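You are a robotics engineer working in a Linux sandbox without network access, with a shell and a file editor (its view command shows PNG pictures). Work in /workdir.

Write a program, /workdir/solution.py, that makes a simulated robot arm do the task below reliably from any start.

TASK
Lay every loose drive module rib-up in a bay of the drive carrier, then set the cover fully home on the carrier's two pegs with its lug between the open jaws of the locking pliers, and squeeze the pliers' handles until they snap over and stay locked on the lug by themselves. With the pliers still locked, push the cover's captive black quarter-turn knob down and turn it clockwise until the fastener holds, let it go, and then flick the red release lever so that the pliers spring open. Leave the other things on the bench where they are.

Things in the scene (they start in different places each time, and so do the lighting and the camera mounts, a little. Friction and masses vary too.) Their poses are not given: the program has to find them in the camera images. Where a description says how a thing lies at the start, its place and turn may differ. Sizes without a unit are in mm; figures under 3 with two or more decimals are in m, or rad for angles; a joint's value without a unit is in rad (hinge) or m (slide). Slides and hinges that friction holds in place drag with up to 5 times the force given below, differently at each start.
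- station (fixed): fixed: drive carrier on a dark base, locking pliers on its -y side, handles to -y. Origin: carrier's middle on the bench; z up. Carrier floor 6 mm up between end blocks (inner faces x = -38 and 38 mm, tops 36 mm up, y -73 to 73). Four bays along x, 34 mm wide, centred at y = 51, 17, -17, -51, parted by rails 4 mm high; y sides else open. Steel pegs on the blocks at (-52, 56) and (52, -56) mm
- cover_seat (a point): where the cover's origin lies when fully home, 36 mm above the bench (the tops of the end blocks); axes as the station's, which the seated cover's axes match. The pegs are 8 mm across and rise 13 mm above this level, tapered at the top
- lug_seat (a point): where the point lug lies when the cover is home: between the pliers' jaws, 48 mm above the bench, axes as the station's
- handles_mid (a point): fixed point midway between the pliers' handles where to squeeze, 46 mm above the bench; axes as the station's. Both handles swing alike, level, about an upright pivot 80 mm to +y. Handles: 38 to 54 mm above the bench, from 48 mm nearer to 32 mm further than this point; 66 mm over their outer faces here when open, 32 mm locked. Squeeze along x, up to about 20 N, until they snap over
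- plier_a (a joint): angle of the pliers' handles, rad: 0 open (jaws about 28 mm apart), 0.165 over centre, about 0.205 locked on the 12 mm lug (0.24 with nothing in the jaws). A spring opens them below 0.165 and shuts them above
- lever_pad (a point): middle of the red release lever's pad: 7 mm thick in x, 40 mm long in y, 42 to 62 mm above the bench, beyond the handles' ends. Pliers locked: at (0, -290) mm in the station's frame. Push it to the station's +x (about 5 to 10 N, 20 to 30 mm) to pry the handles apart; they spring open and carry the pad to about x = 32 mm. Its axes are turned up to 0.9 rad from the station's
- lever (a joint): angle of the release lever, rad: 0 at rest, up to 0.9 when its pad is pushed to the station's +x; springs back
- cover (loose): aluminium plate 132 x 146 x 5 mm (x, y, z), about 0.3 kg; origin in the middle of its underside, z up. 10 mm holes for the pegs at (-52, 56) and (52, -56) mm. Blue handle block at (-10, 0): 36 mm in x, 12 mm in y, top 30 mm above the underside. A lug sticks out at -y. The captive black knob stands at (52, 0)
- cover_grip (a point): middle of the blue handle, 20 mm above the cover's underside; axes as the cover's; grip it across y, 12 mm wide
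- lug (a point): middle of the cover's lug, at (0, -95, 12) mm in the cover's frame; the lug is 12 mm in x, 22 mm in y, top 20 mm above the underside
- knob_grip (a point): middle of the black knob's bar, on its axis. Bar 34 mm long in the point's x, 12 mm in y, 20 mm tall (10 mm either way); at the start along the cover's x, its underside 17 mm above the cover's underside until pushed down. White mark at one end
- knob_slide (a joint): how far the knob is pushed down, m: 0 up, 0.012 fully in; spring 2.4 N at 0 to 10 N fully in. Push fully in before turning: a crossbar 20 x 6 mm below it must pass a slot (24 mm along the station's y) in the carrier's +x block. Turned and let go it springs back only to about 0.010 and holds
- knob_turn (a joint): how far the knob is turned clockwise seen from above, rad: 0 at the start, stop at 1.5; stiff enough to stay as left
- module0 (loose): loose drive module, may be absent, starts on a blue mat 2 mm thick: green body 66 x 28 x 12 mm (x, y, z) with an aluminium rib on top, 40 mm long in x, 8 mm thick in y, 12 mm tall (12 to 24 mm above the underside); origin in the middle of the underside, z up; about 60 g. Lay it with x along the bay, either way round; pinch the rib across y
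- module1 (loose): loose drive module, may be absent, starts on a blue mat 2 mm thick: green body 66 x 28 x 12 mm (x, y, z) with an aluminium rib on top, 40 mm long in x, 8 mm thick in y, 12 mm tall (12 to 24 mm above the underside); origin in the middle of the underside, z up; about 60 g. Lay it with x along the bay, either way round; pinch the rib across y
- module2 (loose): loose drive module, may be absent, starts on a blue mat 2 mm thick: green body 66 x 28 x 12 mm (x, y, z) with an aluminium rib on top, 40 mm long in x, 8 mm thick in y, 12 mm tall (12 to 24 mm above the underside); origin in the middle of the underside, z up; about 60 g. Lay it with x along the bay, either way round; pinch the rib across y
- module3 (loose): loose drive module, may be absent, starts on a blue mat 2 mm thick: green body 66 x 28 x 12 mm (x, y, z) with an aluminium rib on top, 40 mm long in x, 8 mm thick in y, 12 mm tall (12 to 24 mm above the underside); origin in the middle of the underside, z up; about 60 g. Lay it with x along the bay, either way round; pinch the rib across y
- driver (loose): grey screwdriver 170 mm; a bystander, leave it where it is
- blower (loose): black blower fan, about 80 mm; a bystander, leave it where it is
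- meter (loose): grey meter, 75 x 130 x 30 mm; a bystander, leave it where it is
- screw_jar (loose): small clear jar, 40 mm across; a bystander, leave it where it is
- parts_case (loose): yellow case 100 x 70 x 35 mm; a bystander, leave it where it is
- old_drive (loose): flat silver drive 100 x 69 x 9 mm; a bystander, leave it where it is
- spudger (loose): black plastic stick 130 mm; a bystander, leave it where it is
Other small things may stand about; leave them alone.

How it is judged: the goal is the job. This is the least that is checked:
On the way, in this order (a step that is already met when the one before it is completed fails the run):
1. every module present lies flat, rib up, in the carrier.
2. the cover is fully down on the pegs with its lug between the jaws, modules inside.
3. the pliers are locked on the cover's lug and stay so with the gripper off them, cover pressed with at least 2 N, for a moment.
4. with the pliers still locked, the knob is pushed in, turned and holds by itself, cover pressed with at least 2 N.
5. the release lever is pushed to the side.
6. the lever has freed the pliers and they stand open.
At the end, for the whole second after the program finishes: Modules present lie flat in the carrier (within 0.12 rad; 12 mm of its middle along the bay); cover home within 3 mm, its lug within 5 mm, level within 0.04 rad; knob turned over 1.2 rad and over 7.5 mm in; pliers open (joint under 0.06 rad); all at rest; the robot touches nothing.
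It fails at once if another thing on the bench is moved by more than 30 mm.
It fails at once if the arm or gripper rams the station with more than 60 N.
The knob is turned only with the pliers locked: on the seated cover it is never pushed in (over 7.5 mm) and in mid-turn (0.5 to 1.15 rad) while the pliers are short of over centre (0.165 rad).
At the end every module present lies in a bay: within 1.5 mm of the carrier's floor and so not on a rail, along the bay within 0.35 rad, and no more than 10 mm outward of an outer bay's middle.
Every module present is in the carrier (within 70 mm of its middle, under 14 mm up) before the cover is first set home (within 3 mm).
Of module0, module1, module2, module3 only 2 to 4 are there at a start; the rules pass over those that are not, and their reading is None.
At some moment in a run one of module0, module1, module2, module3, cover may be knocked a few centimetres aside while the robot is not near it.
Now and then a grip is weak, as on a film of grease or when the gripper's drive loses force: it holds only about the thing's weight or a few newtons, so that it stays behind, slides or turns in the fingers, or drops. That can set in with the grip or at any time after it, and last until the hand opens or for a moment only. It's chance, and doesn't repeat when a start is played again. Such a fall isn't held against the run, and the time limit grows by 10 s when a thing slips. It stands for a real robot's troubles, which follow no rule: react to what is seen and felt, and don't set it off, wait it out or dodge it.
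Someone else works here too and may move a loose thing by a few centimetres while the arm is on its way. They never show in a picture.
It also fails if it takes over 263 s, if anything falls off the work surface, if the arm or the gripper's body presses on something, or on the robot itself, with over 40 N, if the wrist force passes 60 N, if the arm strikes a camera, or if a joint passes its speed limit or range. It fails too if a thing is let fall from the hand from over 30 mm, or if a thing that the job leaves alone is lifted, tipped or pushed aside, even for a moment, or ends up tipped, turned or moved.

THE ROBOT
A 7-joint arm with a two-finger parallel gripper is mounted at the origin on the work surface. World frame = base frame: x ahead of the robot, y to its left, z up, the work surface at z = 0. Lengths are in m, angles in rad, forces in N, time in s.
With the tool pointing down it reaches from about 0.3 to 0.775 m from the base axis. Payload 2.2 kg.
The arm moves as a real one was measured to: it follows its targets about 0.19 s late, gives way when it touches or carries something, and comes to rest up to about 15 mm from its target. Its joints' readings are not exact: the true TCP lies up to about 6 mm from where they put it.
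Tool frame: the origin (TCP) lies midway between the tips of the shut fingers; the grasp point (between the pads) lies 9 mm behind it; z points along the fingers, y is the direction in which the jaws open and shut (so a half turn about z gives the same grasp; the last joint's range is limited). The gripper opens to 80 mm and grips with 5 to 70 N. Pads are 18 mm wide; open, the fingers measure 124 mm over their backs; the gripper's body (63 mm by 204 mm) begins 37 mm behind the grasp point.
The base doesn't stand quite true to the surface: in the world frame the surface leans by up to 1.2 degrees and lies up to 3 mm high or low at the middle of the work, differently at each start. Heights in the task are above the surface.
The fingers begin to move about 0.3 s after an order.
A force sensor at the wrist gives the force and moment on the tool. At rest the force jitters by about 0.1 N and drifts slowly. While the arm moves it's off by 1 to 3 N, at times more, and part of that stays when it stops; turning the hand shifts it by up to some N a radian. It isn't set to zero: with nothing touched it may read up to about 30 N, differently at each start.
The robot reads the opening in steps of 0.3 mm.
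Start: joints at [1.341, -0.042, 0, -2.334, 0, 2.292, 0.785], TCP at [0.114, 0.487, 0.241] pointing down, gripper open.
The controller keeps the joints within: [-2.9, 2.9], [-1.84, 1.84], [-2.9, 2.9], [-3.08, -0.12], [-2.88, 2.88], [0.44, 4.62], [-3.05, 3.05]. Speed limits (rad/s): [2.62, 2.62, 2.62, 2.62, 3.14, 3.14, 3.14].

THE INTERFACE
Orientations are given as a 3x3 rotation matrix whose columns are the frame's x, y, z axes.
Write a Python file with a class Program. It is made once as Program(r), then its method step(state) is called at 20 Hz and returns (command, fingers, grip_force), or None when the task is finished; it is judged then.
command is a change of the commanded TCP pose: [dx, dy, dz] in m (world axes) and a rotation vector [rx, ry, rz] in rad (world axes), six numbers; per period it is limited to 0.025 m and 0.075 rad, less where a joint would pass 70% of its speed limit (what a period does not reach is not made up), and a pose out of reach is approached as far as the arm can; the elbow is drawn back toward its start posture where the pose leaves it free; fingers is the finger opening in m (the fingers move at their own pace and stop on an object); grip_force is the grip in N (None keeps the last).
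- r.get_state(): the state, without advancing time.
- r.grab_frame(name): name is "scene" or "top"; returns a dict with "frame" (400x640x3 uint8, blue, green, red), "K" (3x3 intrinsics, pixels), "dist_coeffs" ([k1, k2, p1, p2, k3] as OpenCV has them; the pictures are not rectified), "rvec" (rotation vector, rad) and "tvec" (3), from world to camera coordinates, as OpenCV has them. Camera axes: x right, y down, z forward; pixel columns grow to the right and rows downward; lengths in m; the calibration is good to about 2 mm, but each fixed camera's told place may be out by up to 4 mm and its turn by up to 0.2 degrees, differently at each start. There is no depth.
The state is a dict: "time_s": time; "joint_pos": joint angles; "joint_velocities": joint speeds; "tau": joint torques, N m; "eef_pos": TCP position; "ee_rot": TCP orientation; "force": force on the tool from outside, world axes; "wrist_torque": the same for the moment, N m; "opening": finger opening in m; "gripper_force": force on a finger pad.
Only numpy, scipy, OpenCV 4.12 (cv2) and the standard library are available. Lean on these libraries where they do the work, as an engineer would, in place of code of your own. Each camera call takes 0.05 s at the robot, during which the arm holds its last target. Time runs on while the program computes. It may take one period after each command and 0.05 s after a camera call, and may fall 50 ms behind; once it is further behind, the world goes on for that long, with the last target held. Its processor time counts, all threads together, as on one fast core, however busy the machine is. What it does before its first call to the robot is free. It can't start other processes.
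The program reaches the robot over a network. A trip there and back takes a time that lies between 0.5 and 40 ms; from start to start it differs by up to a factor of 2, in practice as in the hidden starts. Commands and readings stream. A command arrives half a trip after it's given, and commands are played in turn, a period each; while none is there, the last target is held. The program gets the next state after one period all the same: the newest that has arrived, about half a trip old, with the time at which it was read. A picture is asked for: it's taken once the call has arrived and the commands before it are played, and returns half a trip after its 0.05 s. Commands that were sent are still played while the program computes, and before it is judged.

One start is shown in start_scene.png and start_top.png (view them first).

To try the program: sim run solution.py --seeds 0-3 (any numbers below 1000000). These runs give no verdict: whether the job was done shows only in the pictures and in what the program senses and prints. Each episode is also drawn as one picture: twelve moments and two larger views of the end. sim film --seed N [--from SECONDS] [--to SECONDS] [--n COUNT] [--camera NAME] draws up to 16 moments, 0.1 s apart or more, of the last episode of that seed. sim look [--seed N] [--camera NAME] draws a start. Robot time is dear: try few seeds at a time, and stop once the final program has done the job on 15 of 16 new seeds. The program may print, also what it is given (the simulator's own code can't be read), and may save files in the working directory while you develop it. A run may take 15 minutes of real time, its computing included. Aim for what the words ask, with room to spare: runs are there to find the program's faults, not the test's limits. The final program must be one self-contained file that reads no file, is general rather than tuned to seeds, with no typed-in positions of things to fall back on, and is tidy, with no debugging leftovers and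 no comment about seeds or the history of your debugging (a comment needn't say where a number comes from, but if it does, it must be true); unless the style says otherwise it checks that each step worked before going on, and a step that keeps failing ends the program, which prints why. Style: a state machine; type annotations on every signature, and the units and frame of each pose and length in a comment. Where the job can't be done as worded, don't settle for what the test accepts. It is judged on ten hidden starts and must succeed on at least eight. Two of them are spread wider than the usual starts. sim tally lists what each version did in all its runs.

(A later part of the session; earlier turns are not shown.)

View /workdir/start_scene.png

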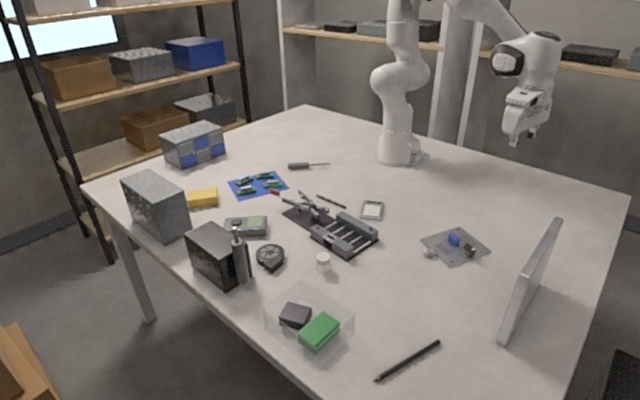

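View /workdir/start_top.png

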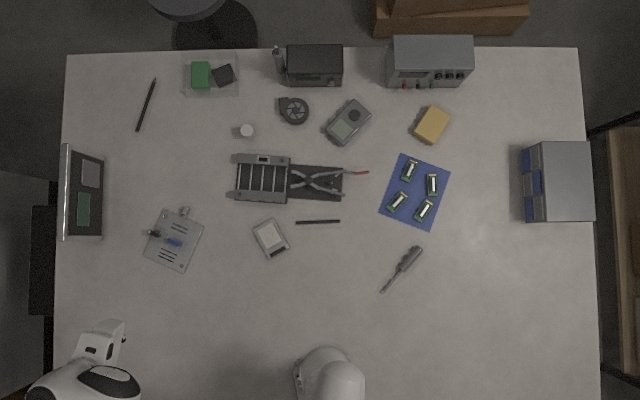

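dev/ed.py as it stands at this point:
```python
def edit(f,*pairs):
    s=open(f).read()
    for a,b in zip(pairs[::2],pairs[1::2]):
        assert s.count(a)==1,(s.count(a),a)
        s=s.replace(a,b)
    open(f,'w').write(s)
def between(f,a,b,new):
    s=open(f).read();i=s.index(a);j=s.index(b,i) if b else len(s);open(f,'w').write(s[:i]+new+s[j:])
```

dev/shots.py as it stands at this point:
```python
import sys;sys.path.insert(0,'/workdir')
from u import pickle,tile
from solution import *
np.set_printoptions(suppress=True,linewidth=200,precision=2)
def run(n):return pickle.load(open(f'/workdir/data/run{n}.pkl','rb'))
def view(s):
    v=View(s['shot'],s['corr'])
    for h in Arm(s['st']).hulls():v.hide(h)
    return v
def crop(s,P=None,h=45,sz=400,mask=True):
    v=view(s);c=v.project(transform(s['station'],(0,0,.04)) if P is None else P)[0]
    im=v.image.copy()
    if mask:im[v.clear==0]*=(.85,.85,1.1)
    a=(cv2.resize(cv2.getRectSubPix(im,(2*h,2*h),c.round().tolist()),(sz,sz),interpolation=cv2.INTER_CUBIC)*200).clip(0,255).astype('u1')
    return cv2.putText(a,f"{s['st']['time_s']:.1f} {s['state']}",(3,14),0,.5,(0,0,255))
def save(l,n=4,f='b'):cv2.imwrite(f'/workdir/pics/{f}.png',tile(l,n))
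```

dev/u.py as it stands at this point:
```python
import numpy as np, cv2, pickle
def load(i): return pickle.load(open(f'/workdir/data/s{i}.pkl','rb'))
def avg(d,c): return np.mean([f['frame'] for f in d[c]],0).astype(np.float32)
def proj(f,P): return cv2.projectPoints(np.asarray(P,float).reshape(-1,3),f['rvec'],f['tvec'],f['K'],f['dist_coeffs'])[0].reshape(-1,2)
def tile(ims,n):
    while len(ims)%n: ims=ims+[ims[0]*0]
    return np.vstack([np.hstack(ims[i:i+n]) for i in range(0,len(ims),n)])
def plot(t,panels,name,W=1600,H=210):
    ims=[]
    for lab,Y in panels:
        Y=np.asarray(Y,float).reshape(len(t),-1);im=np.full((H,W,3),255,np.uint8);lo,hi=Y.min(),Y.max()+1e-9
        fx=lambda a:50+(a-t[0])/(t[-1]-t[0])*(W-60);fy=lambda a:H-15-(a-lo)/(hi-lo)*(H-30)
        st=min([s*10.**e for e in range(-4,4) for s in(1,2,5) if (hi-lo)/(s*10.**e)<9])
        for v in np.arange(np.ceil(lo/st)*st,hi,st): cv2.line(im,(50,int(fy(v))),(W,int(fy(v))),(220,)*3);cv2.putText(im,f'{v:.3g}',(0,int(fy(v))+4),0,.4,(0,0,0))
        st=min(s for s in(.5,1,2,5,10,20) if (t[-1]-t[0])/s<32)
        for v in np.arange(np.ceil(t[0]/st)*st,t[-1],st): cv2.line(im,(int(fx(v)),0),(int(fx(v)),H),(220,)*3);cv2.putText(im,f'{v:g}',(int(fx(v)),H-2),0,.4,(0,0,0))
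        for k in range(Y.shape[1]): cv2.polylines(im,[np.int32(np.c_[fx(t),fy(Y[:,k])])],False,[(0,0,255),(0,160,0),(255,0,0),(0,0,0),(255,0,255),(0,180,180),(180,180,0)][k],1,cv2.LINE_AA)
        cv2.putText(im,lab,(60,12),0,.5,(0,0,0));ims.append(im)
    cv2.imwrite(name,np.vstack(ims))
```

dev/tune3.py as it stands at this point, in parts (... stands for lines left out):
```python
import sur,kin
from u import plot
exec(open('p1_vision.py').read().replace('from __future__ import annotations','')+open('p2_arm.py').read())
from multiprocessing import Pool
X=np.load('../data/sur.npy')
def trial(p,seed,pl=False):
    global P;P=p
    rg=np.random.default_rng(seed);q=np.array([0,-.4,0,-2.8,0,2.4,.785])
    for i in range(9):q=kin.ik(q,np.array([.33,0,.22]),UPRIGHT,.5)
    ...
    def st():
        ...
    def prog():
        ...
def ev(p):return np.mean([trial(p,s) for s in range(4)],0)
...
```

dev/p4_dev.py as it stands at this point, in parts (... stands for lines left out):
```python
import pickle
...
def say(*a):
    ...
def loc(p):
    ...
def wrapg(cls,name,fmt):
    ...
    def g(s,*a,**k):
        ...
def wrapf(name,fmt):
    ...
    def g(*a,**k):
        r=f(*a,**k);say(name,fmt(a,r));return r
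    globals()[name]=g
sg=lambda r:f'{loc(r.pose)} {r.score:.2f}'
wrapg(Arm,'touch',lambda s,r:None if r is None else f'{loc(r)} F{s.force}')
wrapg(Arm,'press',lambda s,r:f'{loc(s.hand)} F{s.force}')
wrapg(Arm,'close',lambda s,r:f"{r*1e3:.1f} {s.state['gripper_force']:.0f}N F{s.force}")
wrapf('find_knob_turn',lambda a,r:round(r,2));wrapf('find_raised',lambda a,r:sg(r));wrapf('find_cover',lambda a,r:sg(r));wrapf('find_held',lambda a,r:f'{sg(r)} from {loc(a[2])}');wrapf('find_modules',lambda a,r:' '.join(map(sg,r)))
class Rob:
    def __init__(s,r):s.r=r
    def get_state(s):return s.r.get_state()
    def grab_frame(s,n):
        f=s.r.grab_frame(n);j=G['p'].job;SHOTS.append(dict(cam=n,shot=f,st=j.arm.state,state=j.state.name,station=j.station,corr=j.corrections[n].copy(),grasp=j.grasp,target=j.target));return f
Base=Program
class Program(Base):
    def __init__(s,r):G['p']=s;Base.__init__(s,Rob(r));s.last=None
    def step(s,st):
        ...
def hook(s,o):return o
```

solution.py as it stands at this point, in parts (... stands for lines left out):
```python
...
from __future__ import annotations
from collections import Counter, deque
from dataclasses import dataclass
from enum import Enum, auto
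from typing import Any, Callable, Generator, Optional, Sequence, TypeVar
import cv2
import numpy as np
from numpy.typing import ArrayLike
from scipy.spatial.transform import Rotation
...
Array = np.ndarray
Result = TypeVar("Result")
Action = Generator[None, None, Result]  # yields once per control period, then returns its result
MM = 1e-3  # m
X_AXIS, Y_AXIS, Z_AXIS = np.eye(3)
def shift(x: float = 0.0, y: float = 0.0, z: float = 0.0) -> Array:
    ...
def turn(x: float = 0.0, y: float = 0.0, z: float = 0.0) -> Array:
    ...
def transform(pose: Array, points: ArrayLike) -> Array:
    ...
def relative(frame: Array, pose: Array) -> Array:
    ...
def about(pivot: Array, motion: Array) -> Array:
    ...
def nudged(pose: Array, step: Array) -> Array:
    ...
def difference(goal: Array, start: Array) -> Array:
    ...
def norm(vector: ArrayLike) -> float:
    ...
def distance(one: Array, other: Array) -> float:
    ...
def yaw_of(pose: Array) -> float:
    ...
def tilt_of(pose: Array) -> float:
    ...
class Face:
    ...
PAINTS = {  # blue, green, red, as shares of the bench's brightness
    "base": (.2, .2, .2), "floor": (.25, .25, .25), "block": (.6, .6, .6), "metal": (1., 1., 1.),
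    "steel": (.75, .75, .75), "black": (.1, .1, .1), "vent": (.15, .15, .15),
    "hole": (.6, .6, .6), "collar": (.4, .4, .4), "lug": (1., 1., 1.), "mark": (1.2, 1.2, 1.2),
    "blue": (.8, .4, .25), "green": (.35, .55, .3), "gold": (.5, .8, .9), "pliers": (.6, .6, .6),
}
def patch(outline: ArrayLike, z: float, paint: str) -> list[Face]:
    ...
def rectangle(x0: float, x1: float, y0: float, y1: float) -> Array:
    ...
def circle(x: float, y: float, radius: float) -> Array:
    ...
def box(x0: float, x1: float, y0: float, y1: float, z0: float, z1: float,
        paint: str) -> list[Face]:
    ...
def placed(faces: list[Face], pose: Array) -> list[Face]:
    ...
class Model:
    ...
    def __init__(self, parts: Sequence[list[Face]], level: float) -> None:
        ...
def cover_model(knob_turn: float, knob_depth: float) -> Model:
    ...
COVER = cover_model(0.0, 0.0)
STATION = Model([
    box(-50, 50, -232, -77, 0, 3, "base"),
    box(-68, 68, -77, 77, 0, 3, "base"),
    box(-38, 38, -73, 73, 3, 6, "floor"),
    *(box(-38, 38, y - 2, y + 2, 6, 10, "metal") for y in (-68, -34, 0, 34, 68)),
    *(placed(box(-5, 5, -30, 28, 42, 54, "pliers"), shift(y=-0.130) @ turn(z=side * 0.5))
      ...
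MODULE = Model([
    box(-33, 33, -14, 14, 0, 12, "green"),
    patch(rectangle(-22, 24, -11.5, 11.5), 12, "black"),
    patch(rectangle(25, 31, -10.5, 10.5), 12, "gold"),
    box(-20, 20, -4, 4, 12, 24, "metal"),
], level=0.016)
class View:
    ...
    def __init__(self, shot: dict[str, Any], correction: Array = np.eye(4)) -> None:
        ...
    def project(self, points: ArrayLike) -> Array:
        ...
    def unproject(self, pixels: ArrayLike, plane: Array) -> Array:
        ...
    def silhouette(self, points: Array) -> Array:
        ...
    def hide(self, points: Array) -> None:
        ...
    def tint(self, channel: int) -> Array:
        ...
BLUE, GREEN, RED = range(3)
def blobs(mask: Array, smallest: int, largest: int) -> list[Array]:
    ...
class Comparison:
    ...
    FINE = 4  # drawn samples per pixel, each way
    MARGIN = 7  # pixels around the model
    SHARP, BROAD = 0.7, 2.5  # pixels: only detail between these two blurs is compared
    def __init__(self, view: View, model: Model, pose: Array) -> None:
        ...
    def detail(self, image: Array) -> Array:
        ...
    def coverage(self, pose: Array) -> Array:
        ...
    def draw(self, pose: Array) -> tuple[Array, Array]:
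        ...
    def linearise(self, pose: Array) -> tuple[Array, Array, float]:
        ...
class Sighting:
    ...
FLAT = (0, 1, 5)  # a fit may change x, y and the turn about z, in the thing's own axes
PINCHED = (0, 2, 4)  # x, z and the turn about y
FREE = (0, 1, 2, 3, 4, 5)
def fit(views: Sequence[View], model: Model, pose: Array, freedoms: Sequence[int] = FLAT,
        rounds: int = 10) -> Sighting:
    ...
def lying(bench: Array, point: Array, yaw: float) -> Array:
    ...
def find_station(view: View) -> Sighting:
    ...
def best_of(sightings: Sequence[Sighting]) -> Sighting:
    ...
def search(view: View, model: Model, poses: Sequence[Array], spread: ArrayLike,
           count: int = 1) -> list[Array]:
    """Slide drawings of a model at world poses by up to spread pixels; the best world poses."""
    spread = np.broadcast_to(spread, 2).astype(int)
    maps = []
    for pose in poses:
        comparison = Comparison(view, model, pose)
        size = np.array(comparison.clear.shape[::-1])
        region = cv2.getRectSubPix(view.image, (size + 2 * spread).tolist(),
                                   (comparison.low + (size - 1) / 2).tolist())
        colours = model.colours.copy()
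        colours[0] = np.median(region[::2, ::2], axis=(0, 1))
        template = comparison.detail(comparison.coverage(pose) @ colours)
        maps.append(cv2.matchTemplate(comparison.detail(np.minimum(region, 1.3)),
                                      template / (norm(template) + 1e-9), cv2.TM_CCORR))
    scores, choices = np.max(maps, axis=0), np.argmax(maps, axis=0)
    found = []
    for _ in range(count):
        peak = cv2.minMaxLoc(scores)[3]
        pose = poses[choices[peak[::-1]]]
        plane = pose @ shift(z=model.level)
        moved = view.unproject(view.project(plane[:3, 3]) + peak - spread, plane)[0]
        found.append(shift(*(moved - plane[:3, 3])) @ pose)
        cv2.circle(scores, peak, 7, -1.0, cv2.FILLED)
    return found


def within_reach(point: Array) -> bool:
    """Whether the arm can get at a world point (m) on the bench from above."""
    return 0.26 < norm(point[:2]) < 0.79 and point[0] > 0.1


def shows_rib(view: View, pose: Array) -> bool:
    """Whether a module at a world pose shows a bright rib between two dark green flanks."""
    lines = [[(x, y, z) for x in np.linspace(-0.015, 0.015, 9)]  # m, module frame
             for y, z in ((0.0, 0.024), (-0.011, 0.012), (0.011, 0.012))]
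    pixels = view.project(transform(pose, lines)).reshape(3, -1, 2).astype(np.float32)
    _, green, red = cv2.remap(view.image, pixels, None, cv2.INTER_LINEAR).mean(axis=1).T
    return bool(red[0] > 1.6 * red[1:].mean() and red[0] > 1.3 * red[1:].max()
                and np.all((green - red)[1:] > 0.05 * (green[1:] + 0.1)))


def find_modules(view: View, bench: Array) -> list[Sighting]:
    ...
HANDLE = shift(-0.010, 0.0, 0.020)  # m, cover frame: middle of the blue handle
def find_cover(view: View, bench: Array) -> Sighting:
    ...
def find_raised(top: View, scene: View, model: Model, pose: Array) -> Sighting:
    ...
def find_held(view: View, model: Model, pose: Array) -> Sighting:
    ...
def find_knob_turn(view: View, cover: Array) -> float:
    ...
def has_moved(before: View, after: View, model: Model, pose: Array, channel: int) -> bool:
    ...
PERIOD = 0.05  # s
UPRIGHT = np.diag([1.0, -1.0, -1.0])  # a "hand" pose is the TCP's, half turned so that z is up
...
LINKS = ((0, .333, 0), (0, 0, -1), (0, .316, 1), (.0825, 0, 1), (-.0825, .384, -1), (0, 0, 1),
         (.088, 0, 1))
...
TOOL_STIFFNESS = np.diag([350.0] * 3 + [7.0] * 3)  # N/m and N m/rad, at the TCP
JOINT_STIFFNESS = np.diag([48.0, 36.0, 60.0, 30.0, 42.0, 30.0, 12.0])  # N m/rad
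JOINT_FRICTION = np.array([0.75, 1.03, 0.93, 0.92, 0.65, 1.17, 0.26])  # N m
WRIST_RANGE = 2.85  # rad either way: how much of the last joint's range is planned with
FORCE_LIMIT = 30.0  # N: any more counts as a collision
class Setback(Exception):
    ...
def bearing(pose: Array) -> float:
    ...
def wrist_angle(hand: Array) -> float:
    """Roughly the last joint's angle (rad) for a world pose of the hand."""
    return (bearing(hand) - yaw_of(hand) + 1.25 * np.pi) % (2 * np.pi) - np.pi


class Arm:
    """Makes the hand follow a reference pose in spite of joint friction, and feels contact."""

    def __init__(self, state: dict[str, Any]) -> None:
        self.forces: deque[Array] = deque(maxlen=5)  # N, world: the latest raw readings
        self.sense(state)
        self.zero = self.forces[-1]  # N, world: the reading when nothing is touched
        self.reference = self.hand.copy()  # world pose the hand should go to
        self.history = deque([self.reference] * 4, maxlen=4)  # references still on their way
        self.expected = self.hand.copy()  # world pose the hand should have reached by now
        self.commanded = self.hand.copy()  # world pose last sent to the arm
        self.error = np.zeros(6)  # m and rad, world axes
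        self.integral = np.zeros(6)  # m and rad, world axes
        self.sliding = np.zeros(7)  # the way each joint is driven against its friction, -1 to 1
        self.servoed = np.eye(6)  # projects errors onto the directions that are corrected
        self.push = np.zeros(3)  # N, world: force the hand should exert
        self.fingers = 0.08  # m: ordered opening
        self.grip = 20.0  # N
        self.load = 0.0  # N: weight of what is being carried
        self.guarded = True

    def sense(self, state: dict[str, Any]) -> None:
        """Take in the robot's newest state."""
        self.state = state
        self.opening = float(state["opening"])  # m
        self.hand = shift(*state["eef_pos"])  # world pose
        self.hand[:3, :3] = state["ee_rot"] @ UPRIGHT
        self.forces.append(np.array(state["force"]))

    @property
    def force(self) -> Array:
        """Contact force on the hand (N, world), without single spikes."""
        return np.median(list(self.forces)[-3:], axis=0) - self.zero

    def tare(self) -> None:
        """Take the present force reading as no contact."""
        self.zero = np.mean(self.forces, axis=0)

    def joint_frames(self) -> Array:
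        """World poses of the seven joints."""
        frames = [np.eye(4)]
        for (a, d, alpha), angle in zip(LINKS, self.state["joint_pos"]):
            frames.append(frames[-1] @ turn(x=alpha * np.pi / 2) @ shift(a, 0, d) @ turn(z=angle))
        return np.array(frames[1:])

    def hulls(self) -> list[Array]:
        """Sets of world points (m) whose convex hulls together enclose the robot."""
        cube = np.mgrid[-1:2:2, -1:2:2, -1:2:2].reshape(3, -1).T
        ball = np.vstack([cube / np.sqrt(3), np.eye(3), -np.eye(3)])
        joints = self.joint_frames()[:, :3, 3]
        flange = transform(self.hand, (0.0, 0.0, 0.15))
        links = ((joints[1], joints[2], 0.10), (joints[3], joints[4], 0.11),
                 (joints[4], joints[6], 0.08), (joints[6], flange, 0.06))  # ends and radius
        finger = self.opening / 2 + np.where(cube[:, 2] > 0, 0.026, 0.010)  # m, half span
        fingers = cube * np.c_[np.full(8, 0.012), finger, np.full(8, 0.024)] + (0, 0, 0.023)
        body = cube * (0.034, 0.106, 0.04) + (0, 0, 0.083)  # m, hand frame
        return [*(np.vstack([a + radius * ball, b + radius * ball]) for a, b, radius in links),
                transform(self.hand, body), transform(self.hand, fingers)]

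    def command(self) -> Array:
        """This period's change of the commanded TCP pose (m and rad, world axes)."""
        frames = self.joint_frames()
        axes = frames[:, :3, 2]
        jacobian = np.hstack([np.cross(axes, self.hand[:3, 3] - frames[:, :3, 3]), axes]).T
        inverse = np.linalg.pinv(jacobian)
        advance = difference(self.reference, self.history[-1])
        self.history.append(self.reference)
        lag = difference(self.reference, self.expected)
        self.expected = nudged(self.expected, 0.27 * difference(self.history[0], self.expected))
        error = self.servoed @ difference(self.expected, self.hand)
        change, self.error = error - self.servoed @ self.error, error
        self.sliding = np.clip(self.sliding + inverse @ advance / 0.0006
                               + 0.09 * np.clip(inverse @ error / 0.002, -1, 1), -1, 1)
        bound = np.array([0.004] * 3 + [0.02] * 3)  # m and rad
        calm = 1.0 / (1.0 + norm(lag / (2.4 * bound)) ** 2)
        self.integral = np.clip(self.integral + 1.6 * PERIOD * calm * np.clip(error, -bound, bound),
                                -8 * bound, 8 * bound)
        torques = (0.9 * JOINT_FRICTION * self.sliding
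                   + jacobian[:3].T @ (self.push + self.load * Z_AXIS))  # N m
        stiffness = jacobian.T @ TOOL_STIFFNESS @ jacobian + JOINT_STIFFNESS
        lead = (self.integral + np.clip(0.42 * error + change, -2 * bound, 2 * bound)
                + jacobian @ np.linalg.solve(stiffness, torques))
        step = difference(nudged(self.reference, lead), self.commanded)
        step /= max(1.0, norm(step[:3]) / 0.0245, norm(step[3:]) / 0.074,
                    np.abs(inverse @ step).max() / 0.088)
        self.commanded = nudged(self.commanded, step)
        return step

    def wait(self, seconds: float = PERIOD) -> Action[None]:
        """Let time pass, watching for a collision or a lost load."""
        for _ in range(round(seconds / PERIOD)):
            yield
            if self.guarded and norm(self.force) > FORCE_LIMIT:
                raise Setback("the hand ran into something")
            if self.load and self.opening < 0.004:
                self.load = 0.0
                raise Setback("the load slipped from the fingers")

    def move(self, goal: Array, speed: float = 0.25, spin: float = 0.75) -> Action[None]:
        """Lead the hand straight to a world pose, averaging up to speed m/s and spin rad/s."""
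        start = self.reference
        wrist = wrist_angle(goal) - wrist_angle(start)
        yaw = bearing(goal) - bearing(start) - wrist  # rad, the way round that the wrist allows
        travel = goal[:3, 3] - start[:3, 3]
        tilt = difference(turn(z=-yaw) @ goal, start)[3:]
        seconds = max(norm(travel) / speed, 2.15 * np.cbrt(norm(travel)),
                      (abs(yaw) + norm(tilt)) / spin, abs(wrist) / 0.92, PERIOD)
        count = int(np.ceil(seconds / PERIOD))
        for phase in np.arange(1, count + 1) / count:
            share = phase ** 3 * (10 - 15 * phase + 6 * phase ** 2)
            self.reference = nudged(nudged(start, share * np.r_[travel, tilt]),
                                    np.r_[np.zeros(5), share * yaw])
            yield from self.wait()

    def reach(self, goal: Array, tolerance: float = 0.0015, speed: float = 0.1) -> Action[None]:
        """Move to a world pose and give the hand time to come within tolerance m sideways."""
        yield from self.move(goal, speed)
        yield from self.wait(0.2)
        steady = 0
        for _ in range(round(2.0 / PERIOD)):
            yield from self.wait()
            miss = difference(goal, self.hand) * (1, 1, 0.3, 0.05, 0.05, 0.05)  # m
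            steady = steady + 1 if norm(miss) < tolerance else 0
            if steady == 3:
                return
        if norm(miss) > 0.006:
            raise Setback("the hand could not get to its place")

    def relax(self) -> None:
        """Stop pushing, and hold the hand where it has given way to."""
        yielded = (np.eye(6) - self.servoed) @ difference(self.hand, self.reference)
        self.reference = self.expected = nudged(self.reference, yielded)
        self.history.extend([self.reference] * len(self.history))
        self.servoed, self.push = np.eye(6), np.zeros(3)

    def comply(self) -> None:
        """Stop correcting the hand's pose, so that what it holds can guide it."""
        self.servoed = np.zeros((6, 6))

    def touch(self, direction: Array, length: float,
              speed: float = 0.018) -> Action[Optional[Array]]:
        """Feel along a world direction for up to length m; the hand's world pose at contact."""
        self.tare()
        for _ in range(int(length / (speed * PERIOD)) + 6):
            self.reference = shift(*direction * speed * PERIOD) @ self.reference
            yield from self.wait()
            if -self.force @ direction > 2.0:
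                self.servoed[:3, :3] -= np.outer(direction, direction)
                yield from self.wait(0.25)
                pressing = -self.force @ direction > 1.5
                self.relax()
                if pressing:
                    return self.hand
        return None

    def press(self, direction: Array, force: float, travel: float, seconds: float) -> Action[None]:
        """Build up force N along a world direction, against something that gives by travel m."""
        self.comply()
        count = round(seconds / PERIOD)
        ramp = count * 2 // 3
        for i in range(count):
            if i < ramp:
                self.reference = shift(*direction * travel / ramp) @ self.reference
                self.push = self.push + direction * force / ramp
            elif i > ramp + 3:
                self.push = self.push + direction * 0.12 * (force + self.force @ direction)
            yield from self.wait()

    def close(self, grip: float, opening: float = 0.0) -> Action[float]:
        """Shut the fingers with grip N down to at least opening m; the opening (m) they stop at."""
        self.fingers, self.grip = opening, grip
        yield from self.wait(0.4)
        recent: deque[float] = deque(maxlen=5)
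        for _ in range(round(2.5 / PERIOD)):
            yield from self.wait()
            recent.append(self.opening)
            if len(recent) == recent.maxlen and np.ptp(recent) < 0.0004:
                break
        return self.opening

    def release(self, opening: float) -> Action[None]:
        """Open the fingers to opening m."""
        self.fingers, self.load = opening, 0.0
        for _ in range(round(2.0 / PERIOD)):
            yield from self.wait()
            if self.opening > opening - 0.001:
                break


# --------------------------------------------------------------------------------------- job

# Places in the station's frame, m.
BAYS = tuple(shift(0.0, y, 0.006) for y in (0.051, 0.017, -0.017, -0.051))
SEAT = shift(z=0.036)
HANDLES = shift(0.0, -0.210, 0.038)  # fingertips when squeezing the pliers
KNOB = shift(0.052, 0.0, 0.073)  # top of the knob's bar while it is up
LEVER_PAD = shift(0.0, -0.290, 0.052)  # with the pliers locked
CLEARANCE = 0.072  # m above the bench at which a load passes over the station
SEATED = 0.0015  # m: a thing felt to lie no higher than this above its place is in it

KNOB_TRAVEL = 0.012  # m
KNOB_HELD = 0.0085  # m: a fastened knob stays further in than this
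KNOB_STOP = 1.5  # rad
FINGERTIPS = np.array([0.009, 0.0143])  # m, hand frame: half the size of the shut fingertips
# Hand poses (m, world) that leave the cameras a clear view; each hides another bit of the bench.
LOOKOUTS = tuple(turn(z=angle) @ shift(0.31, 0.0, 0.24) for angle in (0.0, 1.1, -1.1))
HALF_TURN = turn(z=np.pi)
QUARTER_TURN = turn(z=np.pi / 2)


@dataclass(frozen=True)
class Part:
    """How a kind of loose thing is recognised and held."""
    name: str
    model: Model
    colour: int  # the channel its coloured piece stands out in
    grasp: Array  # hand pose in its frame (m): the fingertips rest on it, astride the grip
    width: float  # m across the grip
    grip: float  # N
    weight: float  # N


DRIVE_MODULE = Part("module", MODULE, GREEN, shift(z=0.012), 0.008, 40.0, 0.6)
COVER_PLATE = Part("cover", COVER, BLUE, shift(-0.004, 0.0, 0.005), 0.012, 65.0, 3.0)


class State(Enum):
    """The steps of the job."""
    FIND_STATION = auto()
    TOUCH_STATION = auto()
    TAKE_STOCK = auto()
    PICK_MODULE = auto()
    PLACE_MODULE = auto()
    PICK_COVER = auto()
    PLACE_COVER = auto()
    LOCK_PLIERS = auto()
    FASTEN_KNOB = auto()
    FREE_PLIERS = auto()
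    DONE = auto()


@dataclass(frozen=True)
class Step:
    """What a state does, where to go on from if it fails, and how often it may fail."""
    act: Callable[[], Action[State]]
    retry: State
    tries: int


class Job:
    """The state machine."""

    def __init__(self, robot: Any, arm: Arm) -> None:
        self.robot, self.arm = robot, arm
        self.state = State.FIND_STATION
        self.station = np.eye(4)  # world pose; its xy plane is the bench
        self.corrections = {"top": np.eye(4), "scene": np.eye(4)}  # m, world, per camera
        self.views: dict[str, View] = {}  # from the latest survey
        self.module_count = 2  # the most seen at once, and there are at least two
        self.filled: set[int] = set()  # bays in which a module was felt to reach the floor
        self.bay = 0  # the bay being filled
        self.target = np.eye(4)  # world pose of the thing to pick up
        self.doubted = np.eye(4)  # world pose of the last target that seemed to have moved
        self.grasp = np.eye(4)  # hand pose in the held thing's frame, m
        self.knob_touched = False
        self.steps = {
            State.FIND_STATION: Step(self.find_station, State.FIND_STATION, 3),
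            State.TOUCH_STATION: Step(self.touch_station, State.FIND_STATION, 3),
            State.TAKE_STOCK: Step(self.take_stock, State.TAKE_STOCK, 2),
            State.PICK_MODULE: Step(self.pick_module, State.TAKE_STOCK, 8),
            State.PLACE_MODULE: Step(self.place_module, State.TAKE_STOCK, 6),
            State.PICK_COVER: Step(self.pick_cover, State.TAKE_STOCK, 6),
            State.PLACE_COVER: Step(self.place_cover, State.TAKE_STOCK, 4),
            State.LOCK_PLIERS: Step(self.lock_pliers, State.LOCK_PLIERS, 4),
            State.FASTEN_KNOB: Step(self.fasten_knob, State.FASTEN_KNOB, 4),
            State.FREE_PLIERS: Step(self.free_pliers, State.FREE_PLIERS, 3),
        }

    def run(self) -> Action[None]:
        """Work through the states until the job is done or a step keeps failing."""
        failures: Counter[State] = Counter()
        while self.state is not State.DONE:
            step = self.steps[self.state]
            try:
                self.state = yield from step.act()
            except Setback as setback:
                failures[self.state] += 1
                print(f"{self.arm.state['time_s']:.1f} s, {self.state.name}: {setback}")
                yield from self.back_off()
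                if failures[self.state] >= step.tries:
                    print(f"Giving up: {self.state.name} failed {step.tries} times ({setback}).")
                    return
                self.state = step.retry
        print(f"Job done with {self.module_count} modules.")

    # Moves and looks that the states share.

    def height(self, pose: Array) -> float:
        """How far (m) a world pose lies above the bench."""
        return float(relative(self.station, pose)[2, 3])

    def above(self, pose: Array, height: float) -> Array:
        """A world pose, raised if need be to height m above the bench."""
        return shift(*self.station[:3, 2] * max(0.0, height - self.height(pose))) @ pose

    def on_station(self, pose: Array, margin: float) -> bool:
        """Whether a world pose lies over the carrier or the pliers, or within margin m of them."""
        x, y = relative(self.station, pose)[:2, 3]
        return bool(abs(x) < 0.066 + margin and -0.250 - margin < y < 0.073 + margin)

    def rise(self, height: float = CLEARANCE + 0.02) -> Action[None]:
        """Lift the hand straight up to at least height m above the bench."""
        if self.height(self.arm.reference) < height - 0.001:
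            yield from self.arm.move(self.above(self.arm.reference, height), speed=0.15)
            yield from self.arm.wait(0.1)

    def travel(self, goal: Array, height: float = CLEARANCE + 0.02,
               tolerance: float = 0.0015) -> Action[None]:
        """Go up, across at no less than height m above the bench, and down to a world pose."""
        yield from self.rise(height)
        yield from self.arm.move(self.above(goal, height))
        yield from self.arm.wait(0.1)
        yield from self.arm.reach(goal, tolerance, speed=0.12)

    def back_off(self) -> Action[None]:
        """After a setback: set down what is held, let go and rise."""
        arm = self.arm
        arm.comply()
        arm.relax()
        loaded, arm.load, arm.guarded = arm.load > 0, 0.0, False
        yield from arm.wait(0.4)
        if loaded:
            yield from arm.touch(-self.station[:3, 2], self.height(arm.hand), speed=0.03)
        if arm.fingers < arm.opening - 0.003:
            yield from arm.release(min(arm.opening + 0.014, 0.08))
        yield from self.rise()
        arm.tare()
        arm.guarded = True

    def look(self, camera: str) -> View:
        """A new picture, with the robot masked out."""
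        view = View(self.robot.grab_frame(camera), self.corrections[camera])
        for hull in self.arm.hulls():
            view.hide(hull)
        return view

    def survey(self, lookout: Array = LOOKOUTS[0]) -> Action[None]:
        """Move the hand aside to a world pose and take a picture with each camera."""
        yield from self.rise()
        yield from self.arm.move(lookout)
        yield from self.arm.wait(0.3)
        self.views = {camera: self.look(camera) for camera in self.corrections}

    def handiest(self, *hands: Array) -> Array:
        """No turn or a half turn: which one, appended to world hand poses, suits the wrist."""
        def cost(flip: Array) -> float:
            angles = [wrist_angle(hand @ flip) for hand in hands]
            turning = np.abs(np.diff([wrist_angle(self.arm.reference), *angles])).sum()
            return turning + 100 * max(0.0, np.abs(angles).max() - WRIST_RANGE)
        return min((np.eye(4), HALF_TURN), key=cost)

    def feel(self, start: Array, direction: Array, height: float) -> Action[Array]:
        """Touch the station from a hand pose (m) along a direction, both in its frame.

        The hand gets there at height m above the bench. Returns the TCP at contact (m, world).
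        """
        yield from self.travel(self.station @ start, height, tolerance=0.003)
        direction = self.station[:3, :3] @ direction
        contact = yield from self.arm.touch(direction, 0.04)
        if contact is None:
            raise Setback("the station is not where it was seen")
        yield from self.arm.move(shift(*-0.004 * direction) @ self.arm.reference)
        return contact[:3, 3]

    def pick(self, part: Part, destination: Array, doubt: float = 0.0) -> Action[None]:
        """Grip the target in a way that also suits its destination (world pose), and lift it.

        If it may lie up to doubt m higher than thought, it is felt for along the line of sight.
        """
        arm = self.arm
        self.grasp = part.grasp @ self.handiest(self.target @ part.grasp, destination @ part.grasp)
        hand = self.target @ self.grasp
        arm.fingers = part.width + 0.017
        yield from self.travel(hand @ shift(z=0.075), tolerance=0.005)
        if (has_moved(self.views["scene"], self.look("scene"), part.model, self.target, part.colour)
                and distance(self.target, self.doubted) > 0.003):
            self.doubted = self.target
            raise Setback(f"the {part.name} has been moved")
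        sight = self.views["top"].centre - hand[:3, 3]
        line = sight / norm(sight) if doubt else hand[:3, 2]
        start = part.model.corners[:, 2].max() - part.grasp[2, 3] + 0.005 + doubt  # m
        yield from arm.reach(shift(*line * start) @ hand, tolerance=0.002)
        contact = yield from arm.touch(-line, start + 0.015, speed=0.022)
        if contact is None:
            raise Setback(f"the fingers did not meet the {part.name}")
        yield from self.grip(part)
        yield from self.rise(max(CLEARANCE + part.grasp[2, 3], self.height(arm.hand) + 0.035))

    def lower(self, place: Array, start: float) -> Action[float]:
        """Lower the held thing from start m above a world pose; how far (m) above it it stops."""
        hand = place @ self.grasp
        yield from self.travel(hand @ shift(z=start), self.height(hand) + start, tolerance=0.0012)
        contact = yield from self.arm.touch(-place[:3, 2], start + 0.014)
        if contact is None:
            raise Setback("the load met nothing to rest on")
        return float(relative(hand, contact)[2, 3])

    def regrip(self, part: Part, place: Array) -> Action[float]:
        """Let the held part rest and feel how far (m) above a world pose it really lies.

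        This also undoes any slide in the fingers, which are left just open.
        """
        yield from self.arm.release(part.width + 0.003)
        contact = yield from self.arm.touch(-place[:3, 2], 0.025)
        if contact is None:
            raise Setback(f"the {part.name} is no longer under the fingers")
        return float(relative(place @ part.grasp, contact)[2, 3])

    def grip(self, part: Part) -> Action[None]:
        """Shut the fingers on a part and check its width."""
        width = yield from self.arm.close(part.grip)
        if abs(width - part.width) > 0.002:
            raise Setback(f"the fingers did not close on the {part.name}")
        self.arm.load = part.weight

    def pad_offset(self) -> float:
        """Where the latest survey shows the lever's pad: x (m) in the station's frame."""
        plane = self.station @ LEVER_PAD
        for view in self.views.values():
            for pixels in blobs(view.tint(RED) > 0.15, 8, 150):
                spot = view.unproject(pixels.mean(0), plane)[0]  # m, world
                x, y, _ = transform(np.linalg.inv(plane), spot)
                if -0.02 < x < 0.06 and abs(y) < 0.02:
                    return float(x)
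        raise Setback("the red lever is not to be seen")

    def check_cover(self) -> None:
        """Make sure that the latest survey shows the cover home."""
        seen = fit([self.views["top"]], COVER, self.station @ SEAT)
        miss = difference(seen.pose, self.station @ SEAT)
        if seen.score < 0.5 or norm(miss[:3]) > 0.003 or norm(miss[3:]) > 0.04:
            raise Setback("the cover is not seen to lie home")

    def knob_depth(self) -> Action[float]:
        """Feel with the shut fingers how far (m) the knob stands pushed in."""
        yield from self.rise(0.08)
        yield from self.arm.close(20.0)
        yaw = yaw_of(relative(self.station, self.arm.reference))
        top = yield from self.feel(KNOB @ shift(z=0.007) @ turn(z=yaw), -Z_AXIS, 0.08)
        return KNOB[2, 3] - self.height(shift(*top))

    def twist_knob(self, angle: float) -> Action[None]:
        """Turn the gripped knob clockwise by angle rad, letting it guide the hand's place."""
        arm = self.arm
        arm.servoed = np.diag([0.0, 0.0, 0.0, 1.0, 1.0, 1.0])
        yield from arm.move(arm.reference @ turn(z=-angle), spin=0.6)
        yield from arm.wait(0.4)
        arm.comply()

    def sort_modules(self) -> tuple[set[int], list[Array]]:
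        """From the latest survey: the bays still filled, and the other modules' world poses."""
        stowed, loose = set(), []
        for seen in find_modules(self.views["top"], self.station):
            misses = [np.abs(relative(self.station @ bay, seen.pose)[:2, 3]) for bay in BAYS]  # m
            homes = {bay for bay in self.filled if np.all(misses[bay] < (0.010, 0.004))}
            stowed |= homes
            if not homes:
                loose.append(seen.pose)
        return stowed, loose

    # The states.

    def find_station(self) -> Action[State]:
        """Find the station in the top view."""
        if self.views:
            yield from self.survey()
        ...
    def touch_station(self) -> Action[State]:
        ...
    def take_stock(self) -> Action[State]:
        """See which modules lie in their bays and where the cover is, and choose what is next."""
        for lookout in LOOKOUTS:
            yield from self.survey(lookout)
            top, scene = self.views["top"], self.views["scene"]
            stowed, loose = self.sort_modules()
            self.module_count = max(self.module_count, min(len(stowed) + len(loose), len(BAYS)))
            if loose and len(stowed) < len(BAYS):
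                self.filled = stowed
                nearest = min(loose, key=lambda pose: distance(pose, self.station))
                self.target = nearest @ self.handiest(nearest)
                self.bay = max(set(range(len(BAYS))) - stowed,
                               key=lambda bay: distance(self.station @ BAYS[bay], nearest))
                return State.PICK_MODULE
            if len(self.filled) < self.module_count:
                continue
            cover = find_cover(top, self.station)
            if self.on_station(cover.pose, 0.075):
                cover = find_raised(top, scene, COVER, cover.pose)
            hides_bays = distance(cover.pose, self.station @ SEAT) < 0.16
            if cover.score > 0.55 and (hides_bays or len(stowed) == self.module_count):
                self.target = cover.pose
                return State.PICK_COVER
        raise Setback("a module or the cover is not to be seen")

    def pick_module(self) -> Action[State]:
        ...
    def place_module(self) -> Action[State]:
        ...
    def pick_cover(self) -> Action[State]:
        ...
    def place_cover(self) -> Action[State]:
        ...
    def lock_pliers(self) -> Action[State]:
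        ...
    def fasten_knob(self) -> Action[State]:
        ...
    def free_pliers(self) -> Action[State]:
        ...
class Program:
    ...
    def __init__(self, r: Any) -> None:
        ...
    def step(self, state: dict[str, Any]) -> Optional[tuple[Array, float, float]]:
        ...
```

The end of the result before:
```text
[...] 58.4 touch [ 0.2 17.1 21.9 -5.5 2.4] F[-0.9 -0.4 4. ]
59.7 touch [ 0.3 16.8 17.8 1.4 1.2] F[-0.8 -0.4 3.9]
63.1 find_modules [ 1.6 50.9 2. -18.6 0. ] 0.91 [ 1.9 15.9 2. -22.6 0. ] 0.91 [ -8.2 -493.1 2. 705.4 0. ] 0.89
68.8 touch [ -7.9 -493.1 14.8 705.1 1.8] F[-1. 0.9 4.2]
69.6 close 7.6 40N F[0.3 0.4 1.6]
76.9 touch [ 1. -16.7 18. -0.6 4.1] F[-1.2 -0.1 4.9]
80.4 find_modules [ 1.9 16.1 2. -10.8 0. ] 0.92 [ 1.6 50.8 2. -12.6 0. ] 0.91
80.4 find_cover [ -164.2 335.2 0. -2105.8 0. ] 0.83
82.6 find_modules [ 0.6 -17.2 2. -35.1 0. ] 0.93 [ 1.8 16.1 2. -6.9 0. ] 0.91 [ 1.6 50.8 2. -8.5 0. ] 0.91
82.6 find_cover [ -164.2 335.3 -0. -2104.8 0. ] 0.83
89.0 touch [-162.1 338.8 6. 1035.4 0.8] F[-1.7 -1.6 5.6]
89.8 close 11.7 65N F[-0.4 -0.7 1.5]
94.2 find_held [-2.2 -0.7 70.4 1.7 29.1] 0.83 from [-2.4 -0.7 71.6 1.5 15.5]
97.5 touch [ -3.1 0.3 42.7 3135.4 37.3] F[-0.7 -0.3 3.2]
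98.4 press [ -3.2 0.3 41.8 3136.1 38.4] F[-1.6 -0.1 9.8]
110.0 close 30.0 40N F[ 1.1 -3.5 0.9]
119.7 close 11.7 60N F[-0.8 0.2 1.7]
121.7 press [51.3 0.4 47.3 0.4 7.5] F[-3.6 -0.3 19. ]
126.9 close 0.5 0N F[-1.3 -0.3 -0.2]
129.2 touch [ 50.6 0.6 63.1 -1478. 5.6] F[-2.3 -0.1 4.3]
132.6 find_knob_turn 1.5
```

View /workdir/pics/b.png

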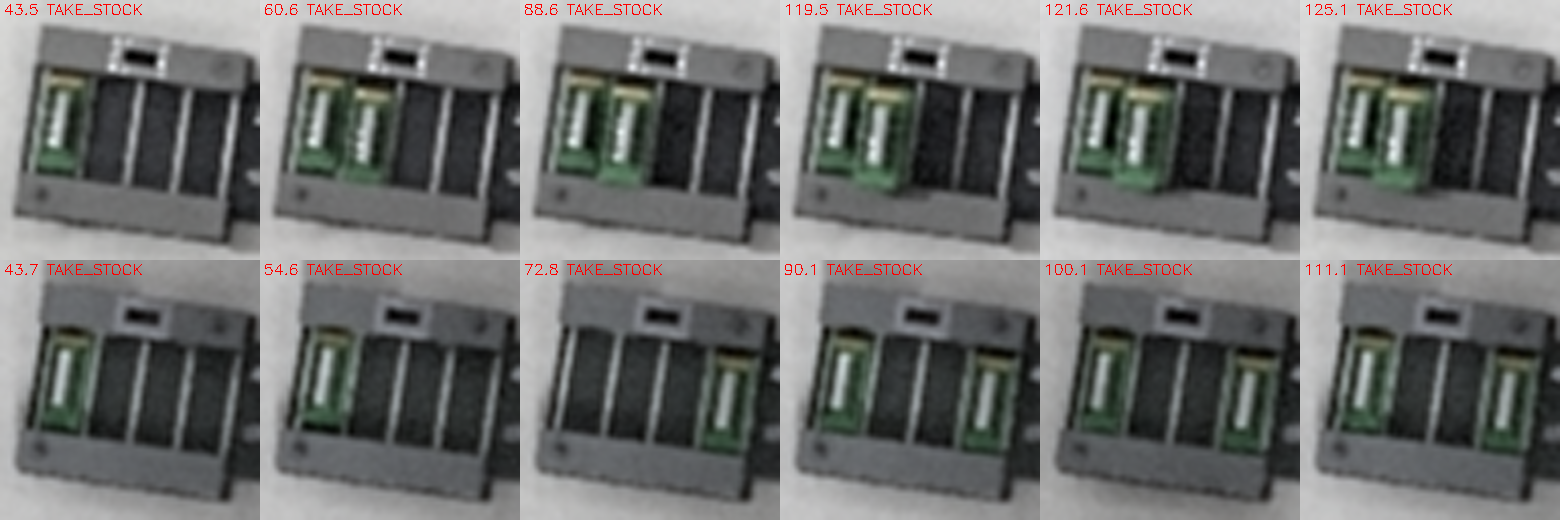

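```bash
cd /workdir/dev; mkdir -p ../data/old; for n in 2 3 4 5 10; do cp ../data/run$n.pkl ../data/runA$n.pkl; done; python3 - <<'E'
from ed import *
f='p1_vision.py'
between(f,'def shows_rib','HANDLE = ','''def module_colours(view: View, pose: Array) -> Array:
    """Mean colours of the rib, both flanks, the +x and the -x end of a module at a world pose."""
    spread = np.linspace(-1.0, 1.0, 9)[:, None]
    lines = [(0.0, y, z) + 0.015 * spread * X_AXIS  # m, module frame
             for y, z in ((0.0, 0.024), (-0.011, 0.012), (0.011, 0.012))]
    lines += [(x, 0.0, 0.012) + 0.003 * spread * Y_AXIS for x in (0.028, -0.028)]
    pixels = view.project(transform(pose, lines)).reshape(len(lines), -1, 2).astype(np.float32)
    return cv2.remap(view.image, pixels, None, cv2.INTER_LINEAR).mean(axis=1)


def shows_rib(view: View, pose: Array) -> bool:
    """Whether a module at a world pose shows a bright rib with dark green beside and behind it."""
    _, green, red = module_colours(view, pose).T
    dark = [1, 2, 3 + int(np.argmin(red[3:]))]
    return bool(red[0] > 1.6 * red[dark].mean() and red[0] > 1.3 * red[dark].max()
                and np.all((green - red)[dark] > 0.05 * (green[dark] + 0.1)))


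def fit_module(view: View, pose: Array) -> Sighting:
    """Refine a rough world pose of a module, either way round; scores 0 if none is there."""
    pose = fit([view], MODULE, pose, rounds=3).pose
    red = module_colours(view, pose)[:, RED]
    if red[0] < 1.3 * red[1:3].mean():
        return Sighting(pose, 0.0)
    if red[4] > red[3]:  # the gold strip is at the +x end
        pose = pose @ turn(z=np.pi)
    fits = [fit([view], MODULE, pose @ shift(x=x), rounds=5) for x in (-0.005, 0.0, 0.005)]
    return best_of([each for each in fits if shows_rib(view, each.pose)])


def find_modules(view: View, bench: Array, hints: Sequence[Array]) -> list[Array]:
    """World poses of the rib-up modules in the top view.

    They are taken to lie on the bench (world pose), or near the world poses given as hints.
    """
    candidates = [fit_module(view, hint) for hint in hints]
    green = (view.tint(GREEN) > 0.04).astype(np.uint8)
    for pixels in blobs(cv2.dilate(green, np.ones((5, 5))), 90, 4000):
        low, high = pixels.min(0), pixels.max(0)
        middle = view.unproject((low + high) / 2, bench @ shift(z=0.002))[0]  # m, world
        if within_reach(middle):
            poses = [lying(bench, middle, yaw) for yaw in np.arange(0.0, 2 * np.pi, np.pi / 15.5)]
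            hull = cv2.fillConvexPoly(np.zeros_like(green), cv2.convexHull(pixels), 1)
            found = search(view, MODULE, poses, (high - low) / 2 + 2, 1 + len(pixels) // 150,
                           cv2.erode(hull, np.ones((5, 5))))
            candidates += [fit_module(view, pose) for pose in found]
    modules: list[Array] = []
    for each in sorted(candidates, key=lambda sighting: -sighting.score):
        offsets = [np.abs(relative(other, each.pose)[:2, 3]) for other in modules]  # m
        if each.score > 0.6 and not any(np.all(offset < (0.042, 0.023)) for offset in offsets):
            modules.append(each.pose)
    return modules


''')
edit(f,'''           count: int = 1) -> list[Array]:
    """Slide drawings of a model at world poses by up to spread pixels; the best world poses."""''','''           count: int = 1, allowed: Optional[Array] = None) -> list[Array]:
    """Slide drawings of a model at world poses by up to spread pixels; the best world poses.

    If a mask is given, the model's middle must fall on one of its allowed pixels.
    """''','''    found = []
    for _ in range(count):
        peak = cv2.minMaxLoc(scores)[3]
''','''    if allowed is not None:
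        middle = view.project(transform(poses[0], (0.0, 0.0, model.level)))[0]
        scores *= cv2.getRectSubPix(allowed, scores.shape[::-1], middle.tolist())
    found = []
    for _ in range(count):
        _, score, _, peak = cv2.minMaxLoc(scores)
        if found and score <= 0:
            break
''')
f='p3_job.py'
between(f,'    def sort_modules','    # The states.','''    def sort_modules(self) -> tuple[set[int], set[int], list[Array]]:
        """From the latest survey: empty bays, bays still filled, other modules' world poses."""
        top = self.views["top"]
        green = (top.tint(GREEN) > 0.06).astype(np.uint8)
        bays = [self.station @ bay for bay in BAYS]
        inside = patch(rectangle(-30, 30, -9, 9), 12, "green")[0].corners  # m, a bay's frame
        empty = {i for i, bay in enumerate(bays)
                 if cv2.mean(green | 1 - top.clear, top.silhouette(transform(bay, inside)))[0] < 0.3}
        hints = [bay for i, bay in enumerate(bays) if i not in empty]
        stowed, loose = set(), []
        for pose in find_modules(top, self.station, hints):
            homes = {i for i in self.filled
                     if np.all(np.abs(relative(bays[i], pose)[:2, 3]) < (0.010, 0.004))}
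            stowed |= homes
            if not homes:
                loose.append(pose)
        return empty, stowed, loose

''')
between(f,'            stowed, loose = self.sort_modules()','            if len(self.filled) <','''            empty, stowed, loose = self.sort_modules()
            self.filled -= empty
            self.module_count = max(self.module_count, min(len(stowed) + len(loose), len(BAYS)))
            if loose:
                nearest = min(loose, key=lambda pose: distance(pose, self.station))
                ways = {i: distance(self.station @ bay, nearest) for i, bay in enumerate(BAYS)}
                vacated = {i for i in ways if ways[i] < 0.025} - stowed
                if empty or vacated:
                    self.filled -= vacated
                    self.bay = max(empty, key=ways.get) if empty else min(vacated, key=ways.get)
                    self.target = nearest @ self.handiest(nearest)
                    return State.PICK_MODULE
''')
edit(f,'LOOKOUTS = tuple(turn(z=angle) @ shift(0.31, 0.0, 0.24) for angle in (0.0, 1.1, -1.1))','LOOKOUTS = (shift(0.31, 0.0, 0.24), turn(z=1.35) @ shift(0.40, 0.0, 0.24))')
edit('p2_arm.py','''                                    np.r_[np.zeros(5), share * yaw])
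''','''                                    np.r_[np.zeros(5), share * yaw])
            self.reference[:2, 3] *= max(1.0, nearest / norm(self.reference[:2, 3]))
''','''        count = int(np.ceil''','''        nearest = min(0.34, norm(start[:2, 3]), norm(goal[:2, 3]))  # m to keep from the base axis
        count = int(np.ceil''')
edit('p4_dev.py',"' '.join(map(sg,r))","' '.join(str(loc(p)[[0,1,3]]) for p in r)")
E
cat p1_vision.py p2_arm.py p3_job.py > ../solution.py; cat > t2.py <<'E'
from shots import *
from u import load
import time
print([[len(find_modules(View(f),np.eye(4),[])) for f in load(i)['top'][:3]] for i in range(12)])
for n in sys.argv[1:]:
  for s in run(n)[1]:
    if s['state']=='TAKE_STOCK' and s['cam']=='top':
        j=Job(None,None);j.station=s['station'];v=j.views['top']=view(s);t=time.process_time();e,_,l=j.sort_modules()
        g=(v.tint(1)>.06).astype('u1');ins=patch(rectangle(-30,30,-9,9),12,'green')[0].corners
        print(n,round(s['st']['time_s']),e,np.array([cv2.mean(g,v.silhouette(transform(j.station@b,ins)))[0] for b in BAYS]),*sorted([(relative(j.station,p)[:2,3]*1e3).round(1).tolist() for p in l],key=lambda p:-p[1]),round(time.process_time()-t,2))
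E
OMP_NUM_THREADS=1 python3 t2.py A2 A3 A4 A5 A10
```

```text
[[4, 4, 4], [3, 3, 3], [4, 4, 3], [3, 3, 3], [3, 3, 3], [4, 4, 4], [3, 3, 3], [2, 2, 2], [3, 3, 3], [3, 3, 3], [2, 2, 2], [4, 4, 4]]
A2 27 {0, 1, 2, 3} [0. 0. 0. 0.] [35.1, -471.6] [124.4, -504.3] [7.8, -548.3] [91.3, -569.9] 0.37
A2 44 {1, 2, 3} [0.59 0.   0.   0.  ] [1.3, 51.5] [122.3, -502.8] [7.6, -548.1] [91.5, -569.7] 0.4
A2 61 {2, 3} [0.58 0.48 0.   0.  ] [1.4, 51.8] [-3.6, 18.2] [7.8, -548.3] [91.3, -569.7] 0.37
A2 89 {2, 3} [0.58 0.5  0.   0.  ] [1.3, 51.8] [-2.5, 19.4] [91.4, -569.6] 0.28
A2 120 {2, 3} [0.59 0.54 0.   0.  ] [1.4, 51.9] [-4.0, 23.8] 0.21
A2 122 {2, 3} [0.55 0.54 0.   0.  ] [1.2, 51.3] [-3.9, 23.7] 0.21
A2 125 {2, 3} [0.57 0.55 0.   0.  ] [1.5, 51.9] [-3.9, 23.8] 0.19
A2 132 {2, 3} [0.6  0.57 0.   0.  ] [1.2, 51.4] [-3.6, 23.6] 0.21
A2 134 {2, 3} [0.63 0.57 0.   0.  ] [1.2, 51.4] [-3.6, 23.5] 0.26
A2 138 {2, 3} [0.59 0.56 0.   0.  ] [1.6, 51.8] [-4.0, 23.8] 0.21
A2 140 {2, 3} [0.61 0.58 0.   0.  ] [1.3, 51.5] [-3.6, 23.6] 0.22
A2 142 {2, 3} [0.62 0.58 0.   0.  ] [1.3, 51.5] [-3.6, 23.6] 0.21
A2 146 {2, 3} [0.58 0.55 0.   0.  ] [1.5, 51.9] [-3.9, 23.8] 0.21
A2 146 {2, 3} [0.61 0.57 0.   0.  ] [1.2, 51.4] [-3.5, 23.6] 0.25
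A3 27 {0, 1, 2, 3} [0. 0. 0. 0.] [-45.7, -420.0] [-130.2, -449.9] [-8.3, -493.1] 0.26
A3 45 {1, 2, 3} [0.6 0.  0.  0. ] [1.6, 50.7] [-130.3, -449.7] [-8.4, -493.0] 0.28
A3 63 {2, 3} [0.61 0.64 0.   0.  ] [1.5, 50.8] [1.9, 15.9] [-8.2, -493.1] 0.26
A3 80 {3} [0.56 0.62 0.6  0.  ] [1.5, 50.7] [1.9, 16.1] [0.5, -17.1] 0.23
A3 83 {3} [0.6  0.64 0.63 0.  ] [1.5, 50.8] [1.1, 15.7] [0.6, -17.2] 0.24
A4 27 {0, 1, 2, 3} [0. 0. 0. 0.] [50.7, -458.8] [-42.9, -519.4] [47.5, -536.2] 0.26
A4 44 {1, 2, 3} [0.59 0.   0.   0.  ] [5.7, 35.5] [-42.9, -519.4] [47.3, -536.2] 0.3
A4 55 {1, 2, 3} [0.59 0.01 0.   0.  ] [5.5, 49.9] [-43.0, -519.4] [47.3, -536.2] 0.3
A4 73 {0, 1, 2} [0.   0.   0.   0.55] [-0.7, -52.5] [-42.9, -519.4] [47.4, -536.2] 0.29
A4 90 {1, 2} [0.59 0.   0.   0.52] [-0.5, 52.2] [-0.7, -52.5] [47.5, -536.2] 0.32
A4 100 {1, 2} [0.59 0.   0.   0.54] [-0.6, 52.3] [-0.2, -51.9] [48.6, -533.1] 0.37
A4 111 {1, 2} [0.53 0.01 0.   0.55] [0.6, 49.8] [-0.7, -52.5] [48.5, -533.2] 0.35
A4 129 {0, 1} [0.   0.   0.64 0.59] [-0.0, -15.7] [-0.7, -52.4] [48.8, -533.2] 0.3
A4 148 {1} [0.59 0.   0.62 0.57] [2.6, 51.4] [-0.2, -16.4] [-0.6, -52.3] 0.35
A4 159 {1} [0.63 0.   0.64 0.57] [6.1, 32.7] [-0.0, -15.6] [-0.2, -51.9] 0.36
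A4 171 {1} [0.66 0.   0.64 0.59] [6.3, 49.9] [-0.1, -15.6] [-0.2, -51.8] 0.34
A4 189 {0} [0.   0.54 0.65 0.57] [-1.3, 17.0] [-0.0, -15.6] [-0.7, -52.4] 0.26
A5 26 {0, 1, 2, 3} [0. 0. 0. 0.] [-13.3, 263.3] [82.3, 253.2] [-7.8, 187.2] [70.5, 184.9] 0.34
A5 43 {0, 1, 2} [0.   0.   0.   0.64] [-13.3, 263.3] [82.2, 253.2] [70.5, 185.1] [0.5, -49.8] 0.39
A5 60 {0, 1} [0.   0.   0.64 0.64] [-13.3, 263.3] [82.3, 253.3] [1.8, -16.2] [-1.0, -50.2] 0.36
A5 77 {0} [0.   0.62 0.68 0.64] [82.3, 253.2] [0.6, 16.1] [1.9, -17.5] [-0.8, -49.9] 0.31
A5 94 set() [0.63 0.64 0.68 0.64] [1.3, 51.7] [0.6, 16.2] [2.0, -17.5] [-0.7, -49.9] 0.29
A10 27 {0, 1, 2, 3} [0. 0. 0. 0.] [102.1, -395.5] [46.5, -462.0] 0.2
A10 43 {1, 2, 3} [0.4 0.  0.  0. ] [2.4, 51.1] [102.1, -395.4] 0.23
A10 59 {2, 3} [0.44 0.48 0.   0.  ] [3.5, 51.3] [2.1, 17.1] 0.18
```

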